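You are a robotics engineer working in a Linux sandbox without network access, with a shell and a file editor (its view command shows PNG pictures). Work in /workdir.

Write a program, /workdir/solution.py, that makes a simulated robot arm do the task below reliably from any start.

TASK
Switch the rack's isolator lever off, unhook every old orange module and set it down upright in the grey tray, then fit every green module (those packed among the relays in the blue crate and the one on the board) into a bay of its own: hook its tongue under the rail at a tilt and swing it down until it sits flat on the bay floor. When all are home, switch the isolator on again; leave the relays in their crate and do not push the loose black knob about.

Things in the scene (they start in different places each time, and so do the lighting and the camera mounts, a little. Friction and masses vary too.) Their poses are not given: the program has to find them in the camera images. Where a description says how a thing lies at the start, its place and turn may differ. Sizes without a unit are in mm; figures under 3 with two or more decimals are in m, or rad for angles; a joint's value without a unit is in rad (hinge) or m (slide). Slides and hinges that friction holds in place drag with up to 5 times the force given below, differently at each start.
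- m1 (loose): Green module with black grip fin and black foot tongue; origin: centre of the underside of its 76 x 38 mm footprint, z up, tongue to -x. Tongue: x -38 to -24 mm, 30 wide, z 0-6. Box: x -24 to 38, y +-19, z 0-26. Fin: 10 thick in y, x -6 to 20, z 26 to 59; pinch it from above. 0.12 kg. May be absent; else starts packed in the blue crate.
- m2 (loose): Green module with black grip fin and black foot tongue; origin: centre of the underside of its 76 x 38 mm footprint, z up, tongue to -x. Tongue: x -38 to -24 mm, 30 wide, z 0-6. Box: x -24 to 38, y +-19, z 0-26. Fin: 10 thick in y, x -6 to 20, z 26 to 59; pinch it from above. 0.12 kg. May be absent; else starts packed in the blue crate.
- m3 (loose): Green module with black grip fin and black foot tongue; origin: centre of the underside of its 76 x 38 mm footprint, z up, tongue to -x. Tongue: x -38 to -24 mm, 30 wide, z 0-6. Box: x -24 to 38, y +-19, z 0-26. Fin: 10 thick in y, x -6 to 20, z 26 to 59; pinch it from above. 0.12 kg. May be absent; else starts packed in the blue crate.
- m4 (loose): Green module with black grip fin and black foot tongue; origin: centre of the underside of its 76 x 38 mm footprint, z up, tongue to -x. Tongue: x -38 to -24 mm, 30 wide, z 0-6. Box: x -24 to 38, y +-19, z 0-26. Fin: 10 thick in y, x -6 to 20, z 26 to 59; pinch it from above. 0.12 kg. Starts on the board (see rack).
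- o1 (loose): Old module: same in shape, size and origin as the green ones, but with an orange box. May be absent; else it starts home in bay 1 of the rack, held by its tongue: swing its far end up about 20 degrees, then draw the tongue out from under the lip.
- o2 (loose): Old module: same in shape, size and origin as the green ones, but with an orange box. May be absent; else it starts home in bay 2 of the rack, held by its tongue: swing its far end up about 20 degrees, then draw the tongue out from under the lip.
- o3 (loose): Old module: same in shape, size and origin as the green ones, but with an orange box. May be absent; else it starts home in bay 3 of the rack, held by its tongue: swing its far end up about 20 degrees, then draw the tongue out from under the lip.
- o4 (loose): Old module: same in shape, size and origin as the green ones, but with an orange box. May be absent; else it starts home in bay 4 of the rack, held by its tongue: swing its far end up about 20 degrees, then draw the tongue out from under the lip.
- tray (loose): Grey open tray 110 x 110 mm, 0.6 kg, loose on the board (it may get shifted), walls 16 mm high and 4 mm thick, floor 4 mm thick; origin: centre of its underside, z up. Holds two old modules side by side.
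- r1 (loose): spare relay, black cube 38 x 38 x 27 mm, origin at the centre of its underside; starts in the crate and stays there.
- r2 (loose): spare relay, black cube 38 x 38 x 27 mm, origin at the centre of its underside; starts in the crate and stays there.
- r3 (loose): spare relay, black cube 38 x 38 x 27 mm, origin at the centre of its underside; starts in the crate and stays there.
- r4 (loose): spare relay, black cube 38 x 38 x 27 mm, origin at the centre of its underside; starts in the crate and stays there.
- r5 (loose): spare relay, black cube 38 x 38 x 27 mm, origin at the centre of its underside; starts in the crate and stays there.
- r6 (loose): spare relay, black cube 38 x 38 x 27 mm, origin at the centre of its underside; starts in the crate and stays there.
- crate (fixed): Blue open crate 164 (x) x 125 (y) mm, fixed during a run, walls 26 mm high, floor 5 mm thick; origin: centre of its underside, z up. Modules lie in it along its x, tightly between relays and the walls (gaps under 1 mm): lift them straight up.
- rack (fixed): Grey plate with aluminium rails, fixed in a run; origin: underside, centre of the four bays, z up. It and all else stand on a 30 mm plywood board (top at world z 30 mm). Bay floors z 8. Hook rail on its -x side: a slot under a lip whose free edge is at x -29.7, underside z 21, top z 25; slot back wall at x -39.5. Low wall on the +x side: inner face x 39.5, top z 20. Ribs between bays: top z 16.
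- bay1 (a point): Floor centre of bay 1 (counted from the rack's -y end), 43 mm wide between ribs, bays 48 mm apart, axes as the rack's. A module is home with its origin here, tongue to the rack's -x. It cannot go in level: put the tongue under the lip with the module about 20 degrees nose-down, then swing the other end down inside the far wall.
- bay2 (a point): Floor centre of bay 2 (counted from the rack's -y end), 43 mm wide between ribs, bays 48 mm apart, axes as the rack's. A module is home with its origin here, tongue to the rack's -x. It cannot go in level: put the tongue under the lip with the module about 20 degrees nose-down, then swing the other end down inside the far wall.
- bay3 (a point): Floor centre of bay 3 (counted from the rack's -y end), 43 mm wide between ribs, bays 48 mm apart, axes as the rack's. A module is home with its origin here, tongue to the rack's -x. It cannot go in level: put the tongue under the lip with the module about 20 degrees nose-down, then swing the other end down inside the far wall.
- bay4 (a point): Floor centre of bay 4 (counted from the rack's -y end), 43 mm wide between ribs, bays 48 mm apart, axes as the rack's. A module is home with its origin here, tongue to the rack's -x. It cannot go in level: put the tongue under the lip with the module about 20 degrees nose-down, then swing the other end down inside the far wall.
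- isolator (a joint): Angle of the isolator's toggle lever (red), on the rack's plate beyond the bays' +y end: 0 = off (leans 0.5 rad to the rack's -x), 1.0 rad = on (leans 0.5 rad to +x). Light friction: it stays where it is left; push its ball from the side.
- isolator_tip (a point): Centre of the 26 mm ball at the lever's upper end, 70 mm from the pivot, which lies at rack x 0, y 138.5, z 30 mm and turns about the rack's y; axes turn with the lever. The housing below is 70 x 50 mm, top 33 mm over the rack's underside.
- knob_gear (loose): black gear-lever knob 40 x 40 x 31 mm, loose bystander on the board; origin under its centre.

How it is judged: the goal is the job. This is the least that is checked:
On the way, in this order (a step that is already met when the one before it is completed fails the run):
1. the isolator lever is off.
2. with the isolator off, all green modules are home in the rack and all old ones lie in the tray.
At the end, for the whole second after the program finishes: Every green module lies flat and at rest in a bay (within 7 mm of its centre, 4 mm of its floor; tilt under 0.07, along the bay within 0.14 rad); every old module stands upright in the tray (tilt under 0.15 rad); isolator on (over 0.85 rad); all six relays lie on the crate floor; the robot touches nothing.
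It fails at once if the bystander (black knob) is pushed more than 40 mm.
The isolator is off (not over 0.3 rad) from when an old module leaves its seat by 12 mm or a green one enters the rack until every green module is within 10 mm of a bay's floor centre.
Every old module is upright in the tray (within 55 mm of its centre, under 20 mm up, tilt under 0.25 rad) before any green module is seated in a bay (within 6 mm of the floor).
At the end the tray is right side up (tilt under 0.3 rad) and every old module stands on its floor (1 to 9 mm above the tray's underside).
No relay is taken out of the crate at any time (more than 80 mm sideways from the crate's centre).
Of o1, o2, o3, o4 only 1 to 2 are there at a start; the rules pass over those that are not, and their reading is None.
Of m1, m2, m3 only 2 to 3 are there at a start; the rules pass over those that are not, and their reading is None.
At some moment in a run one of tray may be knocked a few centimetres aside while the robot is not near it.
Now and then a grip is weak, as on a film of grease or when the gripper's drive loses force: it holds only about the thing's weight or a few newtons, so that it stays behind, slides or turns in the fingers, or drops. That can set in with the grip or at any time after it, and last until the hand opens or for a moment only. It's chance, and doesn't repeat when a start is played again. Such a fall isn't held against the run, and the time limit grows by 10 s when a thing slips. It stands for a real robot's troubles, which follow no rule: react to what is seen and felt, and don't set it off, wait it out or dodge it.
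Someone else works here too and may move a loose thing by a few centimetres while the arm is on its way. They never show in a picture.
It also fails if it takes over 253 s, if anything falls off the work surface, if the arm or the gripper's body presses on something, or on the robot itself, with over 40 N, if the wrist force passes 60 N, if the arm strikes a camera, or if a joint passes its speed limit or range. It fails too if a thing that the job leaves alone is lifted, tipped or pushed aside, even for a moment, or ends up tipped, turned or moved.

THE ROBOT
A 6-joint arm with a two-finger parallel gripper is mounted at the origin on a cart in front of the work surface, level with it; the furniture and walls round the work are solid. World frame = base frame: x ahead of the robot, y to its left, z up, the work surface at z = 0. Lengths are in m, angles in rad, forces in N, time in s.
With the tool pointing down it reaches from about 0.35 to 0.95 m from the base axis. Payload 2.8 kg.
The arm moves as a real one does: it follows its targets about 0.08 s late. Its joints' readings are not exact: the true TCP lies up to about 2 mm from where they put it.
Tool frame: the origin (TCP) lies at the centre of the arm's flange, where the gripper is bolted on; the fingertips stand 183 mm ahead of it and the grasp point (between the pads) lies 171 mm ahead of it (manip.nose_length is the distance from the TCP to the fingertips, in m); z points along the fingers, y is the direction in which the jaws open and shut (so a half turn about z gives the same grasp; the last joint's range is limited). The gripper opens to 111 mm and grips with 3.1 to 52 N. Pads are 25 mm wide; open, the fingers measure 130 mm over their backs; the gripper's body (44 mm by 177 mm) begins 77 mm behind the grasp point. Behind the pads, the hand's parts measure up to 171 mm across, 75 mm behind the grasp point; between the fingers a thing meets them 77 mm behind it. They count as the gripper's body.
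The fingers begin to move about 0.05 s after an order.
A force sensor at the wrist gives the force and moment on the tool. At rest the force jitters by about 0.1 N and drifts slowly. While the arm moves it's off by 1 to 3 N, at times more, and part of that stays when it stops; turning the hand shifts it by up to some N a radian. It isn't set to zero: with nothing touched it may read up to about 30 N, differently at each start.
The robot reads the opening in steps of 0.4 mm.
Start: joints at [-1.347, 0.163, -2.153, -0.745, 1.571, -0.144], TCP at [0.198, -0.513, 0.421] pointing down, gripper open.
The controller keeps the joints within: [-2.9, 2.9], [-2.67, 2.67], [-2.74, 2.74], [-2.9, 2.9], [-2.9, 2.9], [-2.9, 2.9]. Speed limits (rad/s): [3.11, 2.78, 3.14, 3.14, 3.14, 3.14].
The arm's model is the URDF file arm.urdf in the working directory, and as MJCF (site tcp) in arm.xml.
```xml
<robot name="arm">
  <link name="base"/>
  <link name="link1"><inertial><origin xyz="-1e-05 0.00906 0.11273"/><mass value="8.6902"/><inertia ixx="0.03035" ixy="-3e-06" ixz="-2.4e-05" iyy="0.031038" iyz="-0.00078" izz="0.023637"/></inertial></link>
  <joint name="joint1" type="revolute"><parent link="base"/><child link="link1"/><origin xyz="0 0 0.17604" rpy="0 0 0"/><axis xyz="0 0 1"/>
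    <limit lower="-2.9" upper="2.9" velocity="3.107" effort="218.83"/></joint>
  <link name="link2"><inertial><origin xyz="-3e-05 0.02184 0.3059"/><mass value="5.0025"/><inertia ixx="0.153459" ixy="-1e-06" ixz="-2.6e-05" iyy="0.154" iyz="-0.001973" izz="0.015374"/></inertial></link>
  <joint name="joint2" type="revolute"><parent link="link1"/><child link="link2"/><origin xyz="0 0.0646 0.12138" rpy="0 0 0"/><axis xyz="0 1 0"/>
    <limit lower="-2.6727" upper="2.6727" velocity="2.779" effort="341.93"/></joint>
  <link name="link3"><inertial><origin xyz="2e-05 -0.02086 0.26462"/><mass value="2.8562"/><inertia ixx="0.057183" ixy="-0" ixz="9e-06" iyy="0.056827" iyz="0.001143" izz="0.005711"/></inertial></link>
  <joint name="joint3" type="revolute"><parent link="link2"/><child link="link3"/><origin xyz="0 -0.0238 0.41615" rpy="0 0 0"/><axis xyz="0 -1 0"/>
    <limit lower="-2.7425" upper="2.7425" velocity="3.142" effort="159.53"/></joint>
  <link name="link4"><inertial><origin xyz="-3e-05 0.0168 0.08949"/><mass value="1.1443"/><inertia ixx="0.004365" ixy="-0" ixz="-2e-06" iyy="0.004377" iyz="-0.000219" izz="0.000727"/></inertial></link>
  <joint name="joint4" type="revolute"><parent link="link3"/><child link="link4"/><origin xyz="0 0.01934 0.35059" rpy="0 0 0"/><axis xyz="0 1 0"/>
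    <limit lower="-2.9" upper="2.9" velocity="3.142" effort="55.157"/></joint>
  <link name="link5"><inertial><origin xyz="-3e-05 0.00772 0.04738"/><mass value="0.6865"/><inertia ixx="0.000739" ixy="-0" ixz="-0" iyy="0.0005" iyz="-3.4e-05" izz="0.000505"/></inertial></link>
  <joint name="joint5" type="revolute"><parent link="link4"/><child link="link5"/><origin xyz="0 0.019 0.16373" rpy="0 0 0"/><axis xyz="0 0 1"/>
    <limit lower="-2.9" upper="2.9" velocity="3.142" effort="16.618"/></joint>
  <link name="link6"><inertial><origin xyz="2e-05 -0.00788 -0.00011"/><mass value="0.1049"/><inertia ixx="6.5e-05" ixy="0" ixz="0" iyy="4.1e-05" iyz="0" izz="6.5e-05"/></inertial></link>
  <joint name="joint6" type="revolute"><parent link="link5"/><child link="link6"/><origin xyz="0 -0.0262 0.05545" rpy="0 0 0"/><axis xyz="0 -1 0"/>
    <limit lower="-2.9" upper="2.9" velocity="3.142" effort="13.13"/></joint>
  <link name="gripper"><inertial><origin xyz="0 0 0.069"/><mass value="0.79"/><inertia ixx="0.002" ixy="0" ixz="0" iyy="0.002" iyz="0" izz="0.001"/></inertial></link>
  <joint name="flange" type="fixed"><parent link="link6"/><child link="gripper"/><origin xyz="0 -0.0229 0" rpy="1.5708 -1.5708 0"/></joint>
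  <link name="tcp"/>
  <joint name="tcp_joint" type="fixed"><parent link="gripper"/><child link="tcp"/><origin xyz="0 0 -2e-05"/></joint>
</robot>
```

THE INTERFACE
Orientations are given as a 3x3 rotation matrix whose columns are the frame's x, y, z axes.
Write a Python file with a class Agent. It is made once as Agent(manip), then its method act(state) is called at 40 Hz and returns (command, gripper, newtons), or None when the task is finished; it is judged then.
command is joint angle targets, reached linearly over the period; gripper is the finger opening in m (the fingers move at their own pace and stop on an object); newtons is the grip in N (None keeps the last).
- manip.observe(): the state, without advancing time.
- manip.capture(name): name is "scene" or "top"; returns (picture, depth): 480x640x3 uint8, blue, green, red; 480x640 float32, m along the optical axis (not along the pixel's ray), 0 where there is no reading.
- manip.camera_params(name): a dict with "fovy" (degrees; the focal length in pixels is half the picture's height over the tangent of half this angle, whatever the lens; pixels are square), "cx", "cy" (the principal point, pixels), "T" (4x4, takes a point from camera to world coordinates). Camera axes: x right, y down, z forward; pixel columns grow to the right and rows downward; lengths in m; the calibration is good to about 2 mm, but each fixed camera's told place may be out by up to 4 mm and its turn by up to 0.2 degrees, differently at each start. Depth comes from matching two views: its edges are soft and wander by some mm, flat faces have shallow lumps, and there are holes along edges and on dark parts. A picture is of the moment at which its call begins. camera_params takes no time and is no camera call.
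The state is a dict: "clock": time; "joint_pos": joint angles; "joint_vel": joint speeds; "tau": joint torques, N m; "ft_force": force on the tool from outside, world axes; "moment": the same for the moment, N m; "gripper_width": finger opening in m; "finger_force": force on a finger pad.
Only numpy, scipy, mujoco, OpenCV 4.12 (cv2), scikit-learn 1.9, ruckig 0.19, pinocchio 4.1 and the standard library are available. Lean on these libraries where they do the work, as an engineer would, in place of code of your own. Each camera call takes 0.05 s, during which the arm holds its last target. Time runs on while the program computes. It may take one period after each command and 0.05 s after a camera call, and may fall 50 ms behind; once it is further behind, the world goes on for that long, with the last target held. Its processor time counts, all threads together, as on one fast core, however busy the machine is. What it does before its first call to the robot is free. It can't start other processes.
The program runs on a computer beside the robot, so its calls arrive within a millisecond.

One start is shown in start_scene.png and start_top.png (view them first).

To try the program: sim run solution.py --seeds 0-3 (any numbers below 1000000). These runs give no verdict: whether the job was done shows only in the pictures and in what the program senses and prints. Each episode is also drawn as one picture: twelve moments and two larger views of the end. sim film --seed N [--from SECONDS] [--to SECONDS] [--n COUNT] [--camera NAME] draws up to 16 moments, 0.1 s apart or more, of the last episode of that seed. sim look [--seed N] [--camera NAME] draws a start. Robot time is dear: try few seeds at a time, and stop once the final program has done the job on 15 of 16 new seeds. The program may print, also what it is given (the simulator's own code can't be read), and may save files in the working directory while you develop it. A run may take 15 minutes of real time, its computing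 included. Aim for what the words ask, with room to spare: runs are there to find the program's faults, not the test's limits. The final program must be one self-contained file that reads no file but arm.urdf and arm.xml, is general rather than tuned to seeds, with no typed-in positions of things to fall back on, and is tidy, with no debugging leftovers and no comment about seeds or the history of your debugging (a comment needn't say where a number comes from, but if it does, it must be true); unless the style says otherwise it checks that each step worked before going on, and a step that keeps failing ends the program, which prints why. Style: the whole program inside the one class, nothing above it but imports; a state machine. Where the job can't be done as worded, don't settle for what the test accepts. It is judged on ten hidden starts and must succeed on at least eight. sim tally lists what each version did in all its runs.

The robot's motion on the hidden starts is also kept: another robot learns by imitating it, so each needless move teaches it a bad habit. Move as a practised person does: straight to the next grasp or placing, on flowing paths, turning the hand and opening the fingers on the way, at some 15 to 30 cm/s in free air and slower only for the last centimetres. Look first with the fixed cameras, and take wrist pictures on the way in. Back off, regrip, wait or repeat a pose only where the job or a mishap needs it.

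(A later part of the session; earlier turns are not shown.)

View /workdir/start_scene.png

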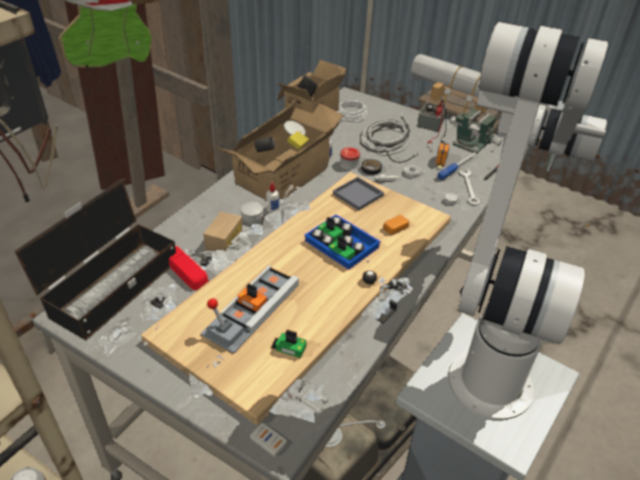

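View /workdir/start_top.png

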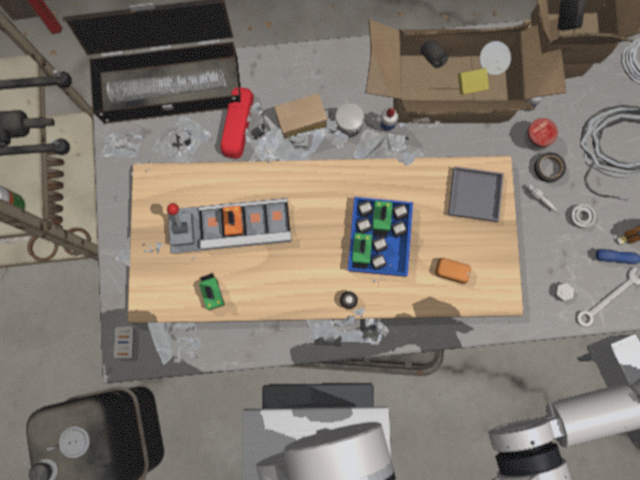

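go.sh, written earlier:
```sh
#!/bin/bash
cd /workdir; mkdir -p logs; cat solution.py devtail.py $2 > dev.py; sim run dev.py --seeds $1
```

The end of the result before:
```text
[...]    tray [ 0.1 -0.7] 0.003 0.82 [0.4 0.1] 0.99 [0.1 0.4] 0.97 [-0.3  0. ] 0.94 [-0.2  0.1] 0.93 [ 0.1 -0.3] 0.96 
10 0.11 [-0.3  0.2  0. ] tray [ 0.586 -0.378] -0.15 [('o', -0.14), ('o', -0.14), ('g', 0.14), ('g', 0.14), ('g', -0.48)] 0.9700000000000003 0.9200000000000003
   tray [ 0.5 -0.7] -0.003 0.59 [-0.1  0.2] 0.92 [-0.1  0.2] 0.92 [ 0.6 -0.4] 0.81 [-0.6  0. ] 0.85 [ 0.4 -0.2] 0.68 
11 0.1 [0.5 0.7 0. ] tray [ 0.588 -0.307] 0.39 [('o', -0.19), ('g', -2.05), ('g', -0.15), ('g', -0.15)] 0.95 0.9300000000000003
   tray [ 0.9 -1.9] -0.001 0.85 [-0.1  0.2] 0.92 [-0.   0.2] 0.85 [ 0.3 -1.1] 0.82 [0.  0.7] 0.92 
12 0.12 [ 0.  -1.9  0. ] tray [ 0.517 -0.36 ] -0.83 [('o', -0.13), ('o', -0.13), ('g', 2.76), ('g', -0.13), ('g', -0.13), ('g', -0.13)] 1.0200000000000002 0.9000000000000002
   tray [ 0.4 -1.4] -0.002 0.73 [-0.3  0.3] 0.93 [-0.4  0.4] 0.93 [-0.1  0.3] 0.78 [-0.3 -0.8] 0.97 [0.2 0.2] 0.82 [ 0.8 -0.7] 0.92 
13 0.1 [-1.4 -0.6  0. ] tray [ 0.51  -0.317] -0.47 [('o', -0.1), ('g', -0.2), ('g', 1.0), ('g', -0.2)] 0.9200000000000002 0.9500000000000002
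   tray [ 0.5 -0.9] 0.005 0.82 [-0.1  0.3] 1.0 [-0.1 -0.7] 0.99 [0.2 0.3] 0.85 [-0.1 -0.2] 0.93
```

```bash
cd /workdir; time ./go.sh 0; cat logs/*.txt
```

```text
seed 0: ran (68.34 s, 10.57 s of it while the program computed)
  peaks (forces smoothed over 0.04 s; joint_speed as a share of its limit): {'wrist_N': 22.57, 'joint_speed': 0.7}; upsets: ['tray knocked at 43.5 s']
  printed:
    20.3 s, seat: the hand met something.
    29.8 s, hook: the tongue did not meet the bay's floor where it should.
    36.9 s, grasp: the module does not sit in the fingers as it should.
    44.1 s, grasp: the module does not sit in the fingers as it should.
    52.5 s, grasp: the module does not sit in the fingers as it should.
    59.6 s, grasp: the module does not sit in the fingers as it should.
    66.8 s, grasp: the module does not sit in the fingers as it should.
    Stopped: one green module keeps failing: the module does not sit in the fingers as it should.
    key 269854 done [np.True_, False, False, False, True] tries [0, 0, 6, 0, 1] lever 0 bias [-4.3 -0.5  0. ]
seed 0 drawn, picture: /workdir/pics/film_16_0.png
1 run
0.00 LOOK 0 top survey
0.00 LOOK 1 scene survey
0.00   refine find_crate d [0.7 0.7 0. ] [0.    0.    0.008] share 0.75
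0.00   refine find_old_modules d [-1.7 -0.   0. ] [ 0.     0.    -0.021] share 1.0
0.00   refine find_old_modules d [-0.  0.  0.] [ 0.  0. -0.] share 1.0
0.00   search green [ 8.7  2.5 -0. ] 0.525
0.00   refine find_new_modules d [-1.9  0.9  0. ] [ 0.     0.    -0.003] share 0.89
0.00   refine find_new_modules d [ 0. -0.  0.] [ 0.  0. -0.] share 0.902
0.00   search green [-6.6 -2.1  0. ] 0.574
0.00   refine find_new_modules d [1.7 1.5 0. ] [0. 0. 0.] share 0.829
0.00   refine find_new_modules d [0. 0. 0.] [0. 0. 0.] share 0.829
0.00   search green [-6.6 -2.1  0. ] 0.537
0.00   refine find_new_modules d [ 1.6 -0.1  0. ] [0. 0. 0.] share 0.854
0.00   refine find_new_modules d [0. 0. 0.] [0. 0. 0.] share 0.841
0.00   search green [-4.5 -2.2  0. ] 0.599
0.00   refine find_new_modules d [1.1 1.1 0. ] [0. 0. 0.] share 0.878
0.00   refine find_new_modules d [0.  0.1 0. ] [0. 0. 0.] share 0.866
0.00   search grey [-2.3  2.3  0. ] 0.881
0.00   refine fit_tray d [0.7 0.4 0. ] [ 0.    0.   -0.07] share 1.0
0.00   search orange [-8.2 -5.5 -0. ] 0.377
0.00   search green [-11.4  -4.1   0. ] 0.547
0.00   search green [ -4.4 -12.1   0. ] 0.335
0.00   search green [-8.9 -5.9  0. ] 0.409
0.00   search green [-11.1  -7.5   0. ] 0.425
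0.00   refine align_cameras d [ 0.3  4.1 -4.1] [0.002 0.001 0.001] share 0.872
5.67 FEEL True [-0.981  0.195 -0.   ] 
5.67 CAL [-4.627  0.563  0.   ] [-4.154  0.469  0.   ]
6.19 LOOK 2 scene switch
6.19 LEVER 0.03
6.87 LOOK 3 scene grasp
6.87   refine has_moved d [-0.4  0.7  0. ] [ 0.     0.    -0.017] share 0.757
8.42 LOOK 4 scene grasp
8.42   search orange [ 4.5 -5.2  0. ] 0.233
8.42   refine measure_grip d [-5.5  5.3 -0. ] [ 0. -0. -0.] share 0.731
8.42 CAL [-4.154  0.469  0.   ] [-4.347 -0.505  0.   ]
8.42 GRIP [ -7.124   0.    -41.652] side -0.0
12.09 LOOK 5 scene stow
12.09   refine check_grip d [-1.8  0.   1.8] [ 0.    -0.017  0.   ] share 0.554
12.09   refine check_grip d [-0.8  0.  -0. ] [ 0. -0. -0.] share 0.542
12.09 GRIP2 [ -7.893   0.    -41.652] 0.0
12.17   search grey [ 2.5 -3.9 -0. ] 0.751
12.17   refine fit_tray d [-3.6  3.4  0. ] [ 0.     0.    -0.006] share 0.93
13.64 FEEL True [ 0.  0. -1.] 
13.64 LOWER -0.041
14.04 LOOK 6 scene check
14.04   refine check d [-1.8  0.1  0. ] [ 0.    0.   -0.06] share 0.778
14.12   search grey [-0.  0.  0.] 0.565
14.12   refine fit_tray d [-0.2 -0.   0. ] [0.    0.    0.153] share 0.854
15.02 LOOK 7 scene grasp
15.02   refine has_moved d [-0.   0.7  0. ] [ 0.     0.    -0.073] share 0.616
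16.19 LOOK 8 scene grasp
16.19   search green [  4.9 -16.4  -0. ] 0.246
16.19   refine measure_grip d [-4.1 16.4 -0. ] [ 0. -0. -0.] share 0.619
16.19 GRIP [ -7.872   0.    -42.04 ] side -0.364
17.74 LOOK 9 scene hook
17.74   refine check_grip d [1.3 0.  2.9] [-0.     0.004 -0.   ] share 0.56
17.74   refine check_grip d [3. 0. 0.] [ 0. -0.  0.] share 0.476
17.74 GRIP2 [ -4.913   0.    -42.04 ] -0.0
19.14 FEEL True [ 0.  0. -1.] [-22.555  -0.408  -0.945]
19.14 LOWER -1.002
20.07 FEEL True [-0.981  0.195 -0.   ] [-37.93   -0.168   0.551]
21.42 LOOK 10 scene recover
23.04 LOOK 11 top recover
23.04 LOOK 12 scene recover
23.04   refine find_again d [ 2.1 -1.  -1.5] [0.013 0.006 0.059] share 0.96
23.04   refine find_again d [-0.5 -0.2  0. ] [-0.001  0.019 -0.002] share 0.845
23.04   refine find_again d [ 0.4  1.3 -1.2] [ 0.055  0.007 -0.006] share 0.879
23.04   refine find_again d [0.  0.  0.3] [-0.008 -0.011  0.002] share 0.608
23.04   refine find_again d [  1.8  -1.4 -13.1] [-0.041  0.192  0.001] share 0.691
23.04   search grey [-0.  0.  0.] 0.407
23.04   refine fit_tray d [ 0.7 -0.3  0. ] [0.   0.   0.01] share 1.0
23.04   FREE [ 0.593  0.157  0.038 -0.185  0.011 -0.018]
23.04   refine settled d [0.4 0.6 0. ] [0.    0.    0.002] share 0.885
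25.27 LOOK 13 scene grasp
25.27   refine has_moved d [-0.3  1.   0. ] [ 0.     0.    -0.036] share 0.608
26.45 LOOK 14 scene grasp
26.45   search green [  2.  -17.1   0. ] 0.183
26.45   refine measure_grip d [-1.5 17.3 -0. ] [ 0. -0. -0.] share 0.464
26.45 GRIP [ -8.17    0.    -42.619] side 0.084
27.90 LOOK 15 scene hook
27.90   refine check_grip d [ 3.2 -0.   2.5] [-0.    -0.032  0.   ] share 0.571
27.90   refine check_grip d [ 3.8 -0.  -0. ] [-0.  0. -0.] share 0.512
27.90 GRIP2 [ -4.399  -0.    -42.619] -0.0
29.80 FEEL True [ 0.  0. -1.] [-20.994  -0.254  -6.06 ]
29.80 LOWER -6.064
30.95 LOOK 16 scene recover
32.55 LOOK 17 top recover
32.55 LOOK 18 scene recover
32.55   refine find_again d [ 1.9 -1.3 -0.8] [-0.002 -0.003  0.052] share 0.983
32.55   refine find_again d [-0.6 -0.1  0.3] [-0.004  0.017 -0.007] share 0.845
32.55   refine find_again d [-5.9 -1.9  1.5] [-0.007  0.149 -0.001] share 0.799
32.55   refine find_again d [-1.   1.3  0.5] [ 0.044  0.022 -0.007] share 0.849
32.55   refine find_again d [ 0.2  0.1 -0.4] [-0.01   0.004 -0.027] share 0.84
32.55   search grey [0. 0. 0.] 0.43
32.55   refine fit_tray d [0.  0.1 0. ] [0. 0. 0.] share 1.0
32.55   FREE [ 0.591  0.108  0.045 -0.198 -0.155  0.009]
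35.63 LOOK 19 scene grasp
36.88 LOOK 20 scene grasp
36.88   refine measure_grip d [ 1.6 -1.7 -0.2] [-0.  0.  0.] share 0.395
38.08 LOOK 21 scene recover
39.68 LOOK 22 top recover
39.68 LOOK 23 scene recover
39.68   refine find_again d [ 1.8 -1.2 -0.8] [0.003 0.002 0.051] share 0.957
39.68   refine find_again d [-0.4 -0.2  0.1] [-0.004  0.014 -0.004] share 0.845
39.68   refine find_again d [ 0.5 -1.4  0.1] [-0.019 -0.001 -0.011] share 0.857
39.68   refine find_again d [-0.9  0.8  0.1] [ 0.04   0.022 -0.014] share 0.854
39.68   refine find_again d [ 0.1  0.1 -0.6] [-0.007  0.014 -0.031] share 0.853
39.68   search grey [-0.  0. -0.] 0.41
39.68   refine fit_tray d [ 0. -0.  0.] [0.    0.    0.001] share 1.0
39.68   FREE [ 0.591  0.107  0.045 -0.202 -0.152  0.001]
42.68 LOOK 24 scene grasp
44.08 LOOK 25 scene grasp
44.08   refine measure_grip d [ 1.7 -1.8 -0.3] [-0.  0. -0.] share 0.378
45.28 LOOK 26 scene recover
46.91 LOOK 27 top recover
46.91 LOOK 28 scene recover
46.91   refine find_again d [ 2.3 -1.2 13.4] [-0.064 -0.272  0.002] share 0.323
46.91   refine find_again d [-0.5 -0.2  0.1] [-0.003  0.018 -0.007] share 0.826
46.91   refine find_again d [ 0.9 -0.7 -0.2] [-0.012 -0.015 -0.009] share 0.863
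46.91   refine find_again d [-0.6  0.4 -0.1] [ 0.021  0.016 -0.021] share 0.874
46.91   refine find_again d [ 0.1 -0.  -0.5] [-0.013  0.005 -0.025] share 0.865
46.91   search grey [ 11.5 -33.7  -0. ] 0.42
46.91   refine fit_tray d [-1.1  0.3  0. ] [ 0.  0. -0.] share 1.0
46.91   search orange [  4.6 -13.4  -0. ] 0.425
46.91   refine update_tray d [ 1.2 -0.9  0. ] [0.    0.    0.068] share 0.931
46.91   FREE [ 0.57  -0.312  0.033 -3.374 -0.005 -0.007]
46.91   refine settled d [ 0.2 -0.1  0. ] [0.    0.    0.008] share 0.942
46.91   FREE [ 0.592  0.107  0.045 -0.205 -0.167 -0.   ]
51.23 LOOK 29 scene grasp
52.51 LOOK 30 scene grasp
52.51   refine measure_grip d [-0.4 -0.7  0.1] [-0.  0. -0.] share 0.324
53.71 LOOK 31 scene recover
55.33 LOOK 32 top recover
55.33 LOOK 33 scene recover
55.33   refine find_again d [-0.5 -0.1 -1.2] [-0.013 -0.004 -0.004] share 0.942
55.33   refine find_again d [-0.5 -0.1  0.2] [-0.002  0.016 -0.006] share 0.839
55.33   refine find_again d [ 0.3 -0.4 -0.1] [-0.013  0.005 -0.007] share 0.863
55.33   refine find_again d [-0.5  0.  -0.3] [ 0.018  0.016 -0.018] share 0.86
55.33   refine find_again d [ 0.3 -0.1 -0.6] [-0.012  0.004 -0.022] share 0.853
55.33   search grey [ 2.3 -0.1  0. ] 0.539
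55.33   refine fit_tray d [-2.2 -0.4  0. ] [0.    0.    0.001] share 1.0
55.33   FREE [ 0.592  0.107  0.045 -0.207 -0.164 -0.004]
58.33 LOOK 34 scene grasp
59.60 LOOK 35 scene grasp
59.60   refine measure_grip d [ 1.1 -1.4 -0.2] [ 0.  0. -0.] share 0.353
60.80 LOOK 36 scene recover
62.42 LOOK 37 top recover
62.42 LOOK 38 scene recover
62.42   refine find_again d [-0.5 -0.2 -1.2] [-0.014 -0.007 -0.004] share 0.937
62.42   refine find_again d [-0.6  0.   0.1] [ 0.001  0.02  -0.001] share 0.845
62.42   refine find_again d [ 0.5 -0.2 -0.3] [-0.008 -0.    -0.011] share 0.839
62.42   refine find_again d [-0.3 -0.2 -0.6] [ 0.017  0.013 -0.027] share 0.901
62.42   refine find_again d [ 0.2  0.  -0.5] [-0.01   0.005 -0.024] share 0.846
62.42   search grey [ 0. -0.  0.] 0.513
62.42   refine fit_tray d [ 0.1 -0.1  0. ] [0.    0.    0.001] share 1.0
62.42   FREE [ 0.593  0.107  0.045 -0.208 -0.166 -0.   ]
65.57 LOOK 39 scene grasp
66.84 LOOK 40 scene grasp
66.84   refine measure_grip d [ 0.9 -1.8 -0.1] [ 0. -0. -0.] share 0.324

real	1m16.579s
user	0m0.028s
sys	0m0.005s
```

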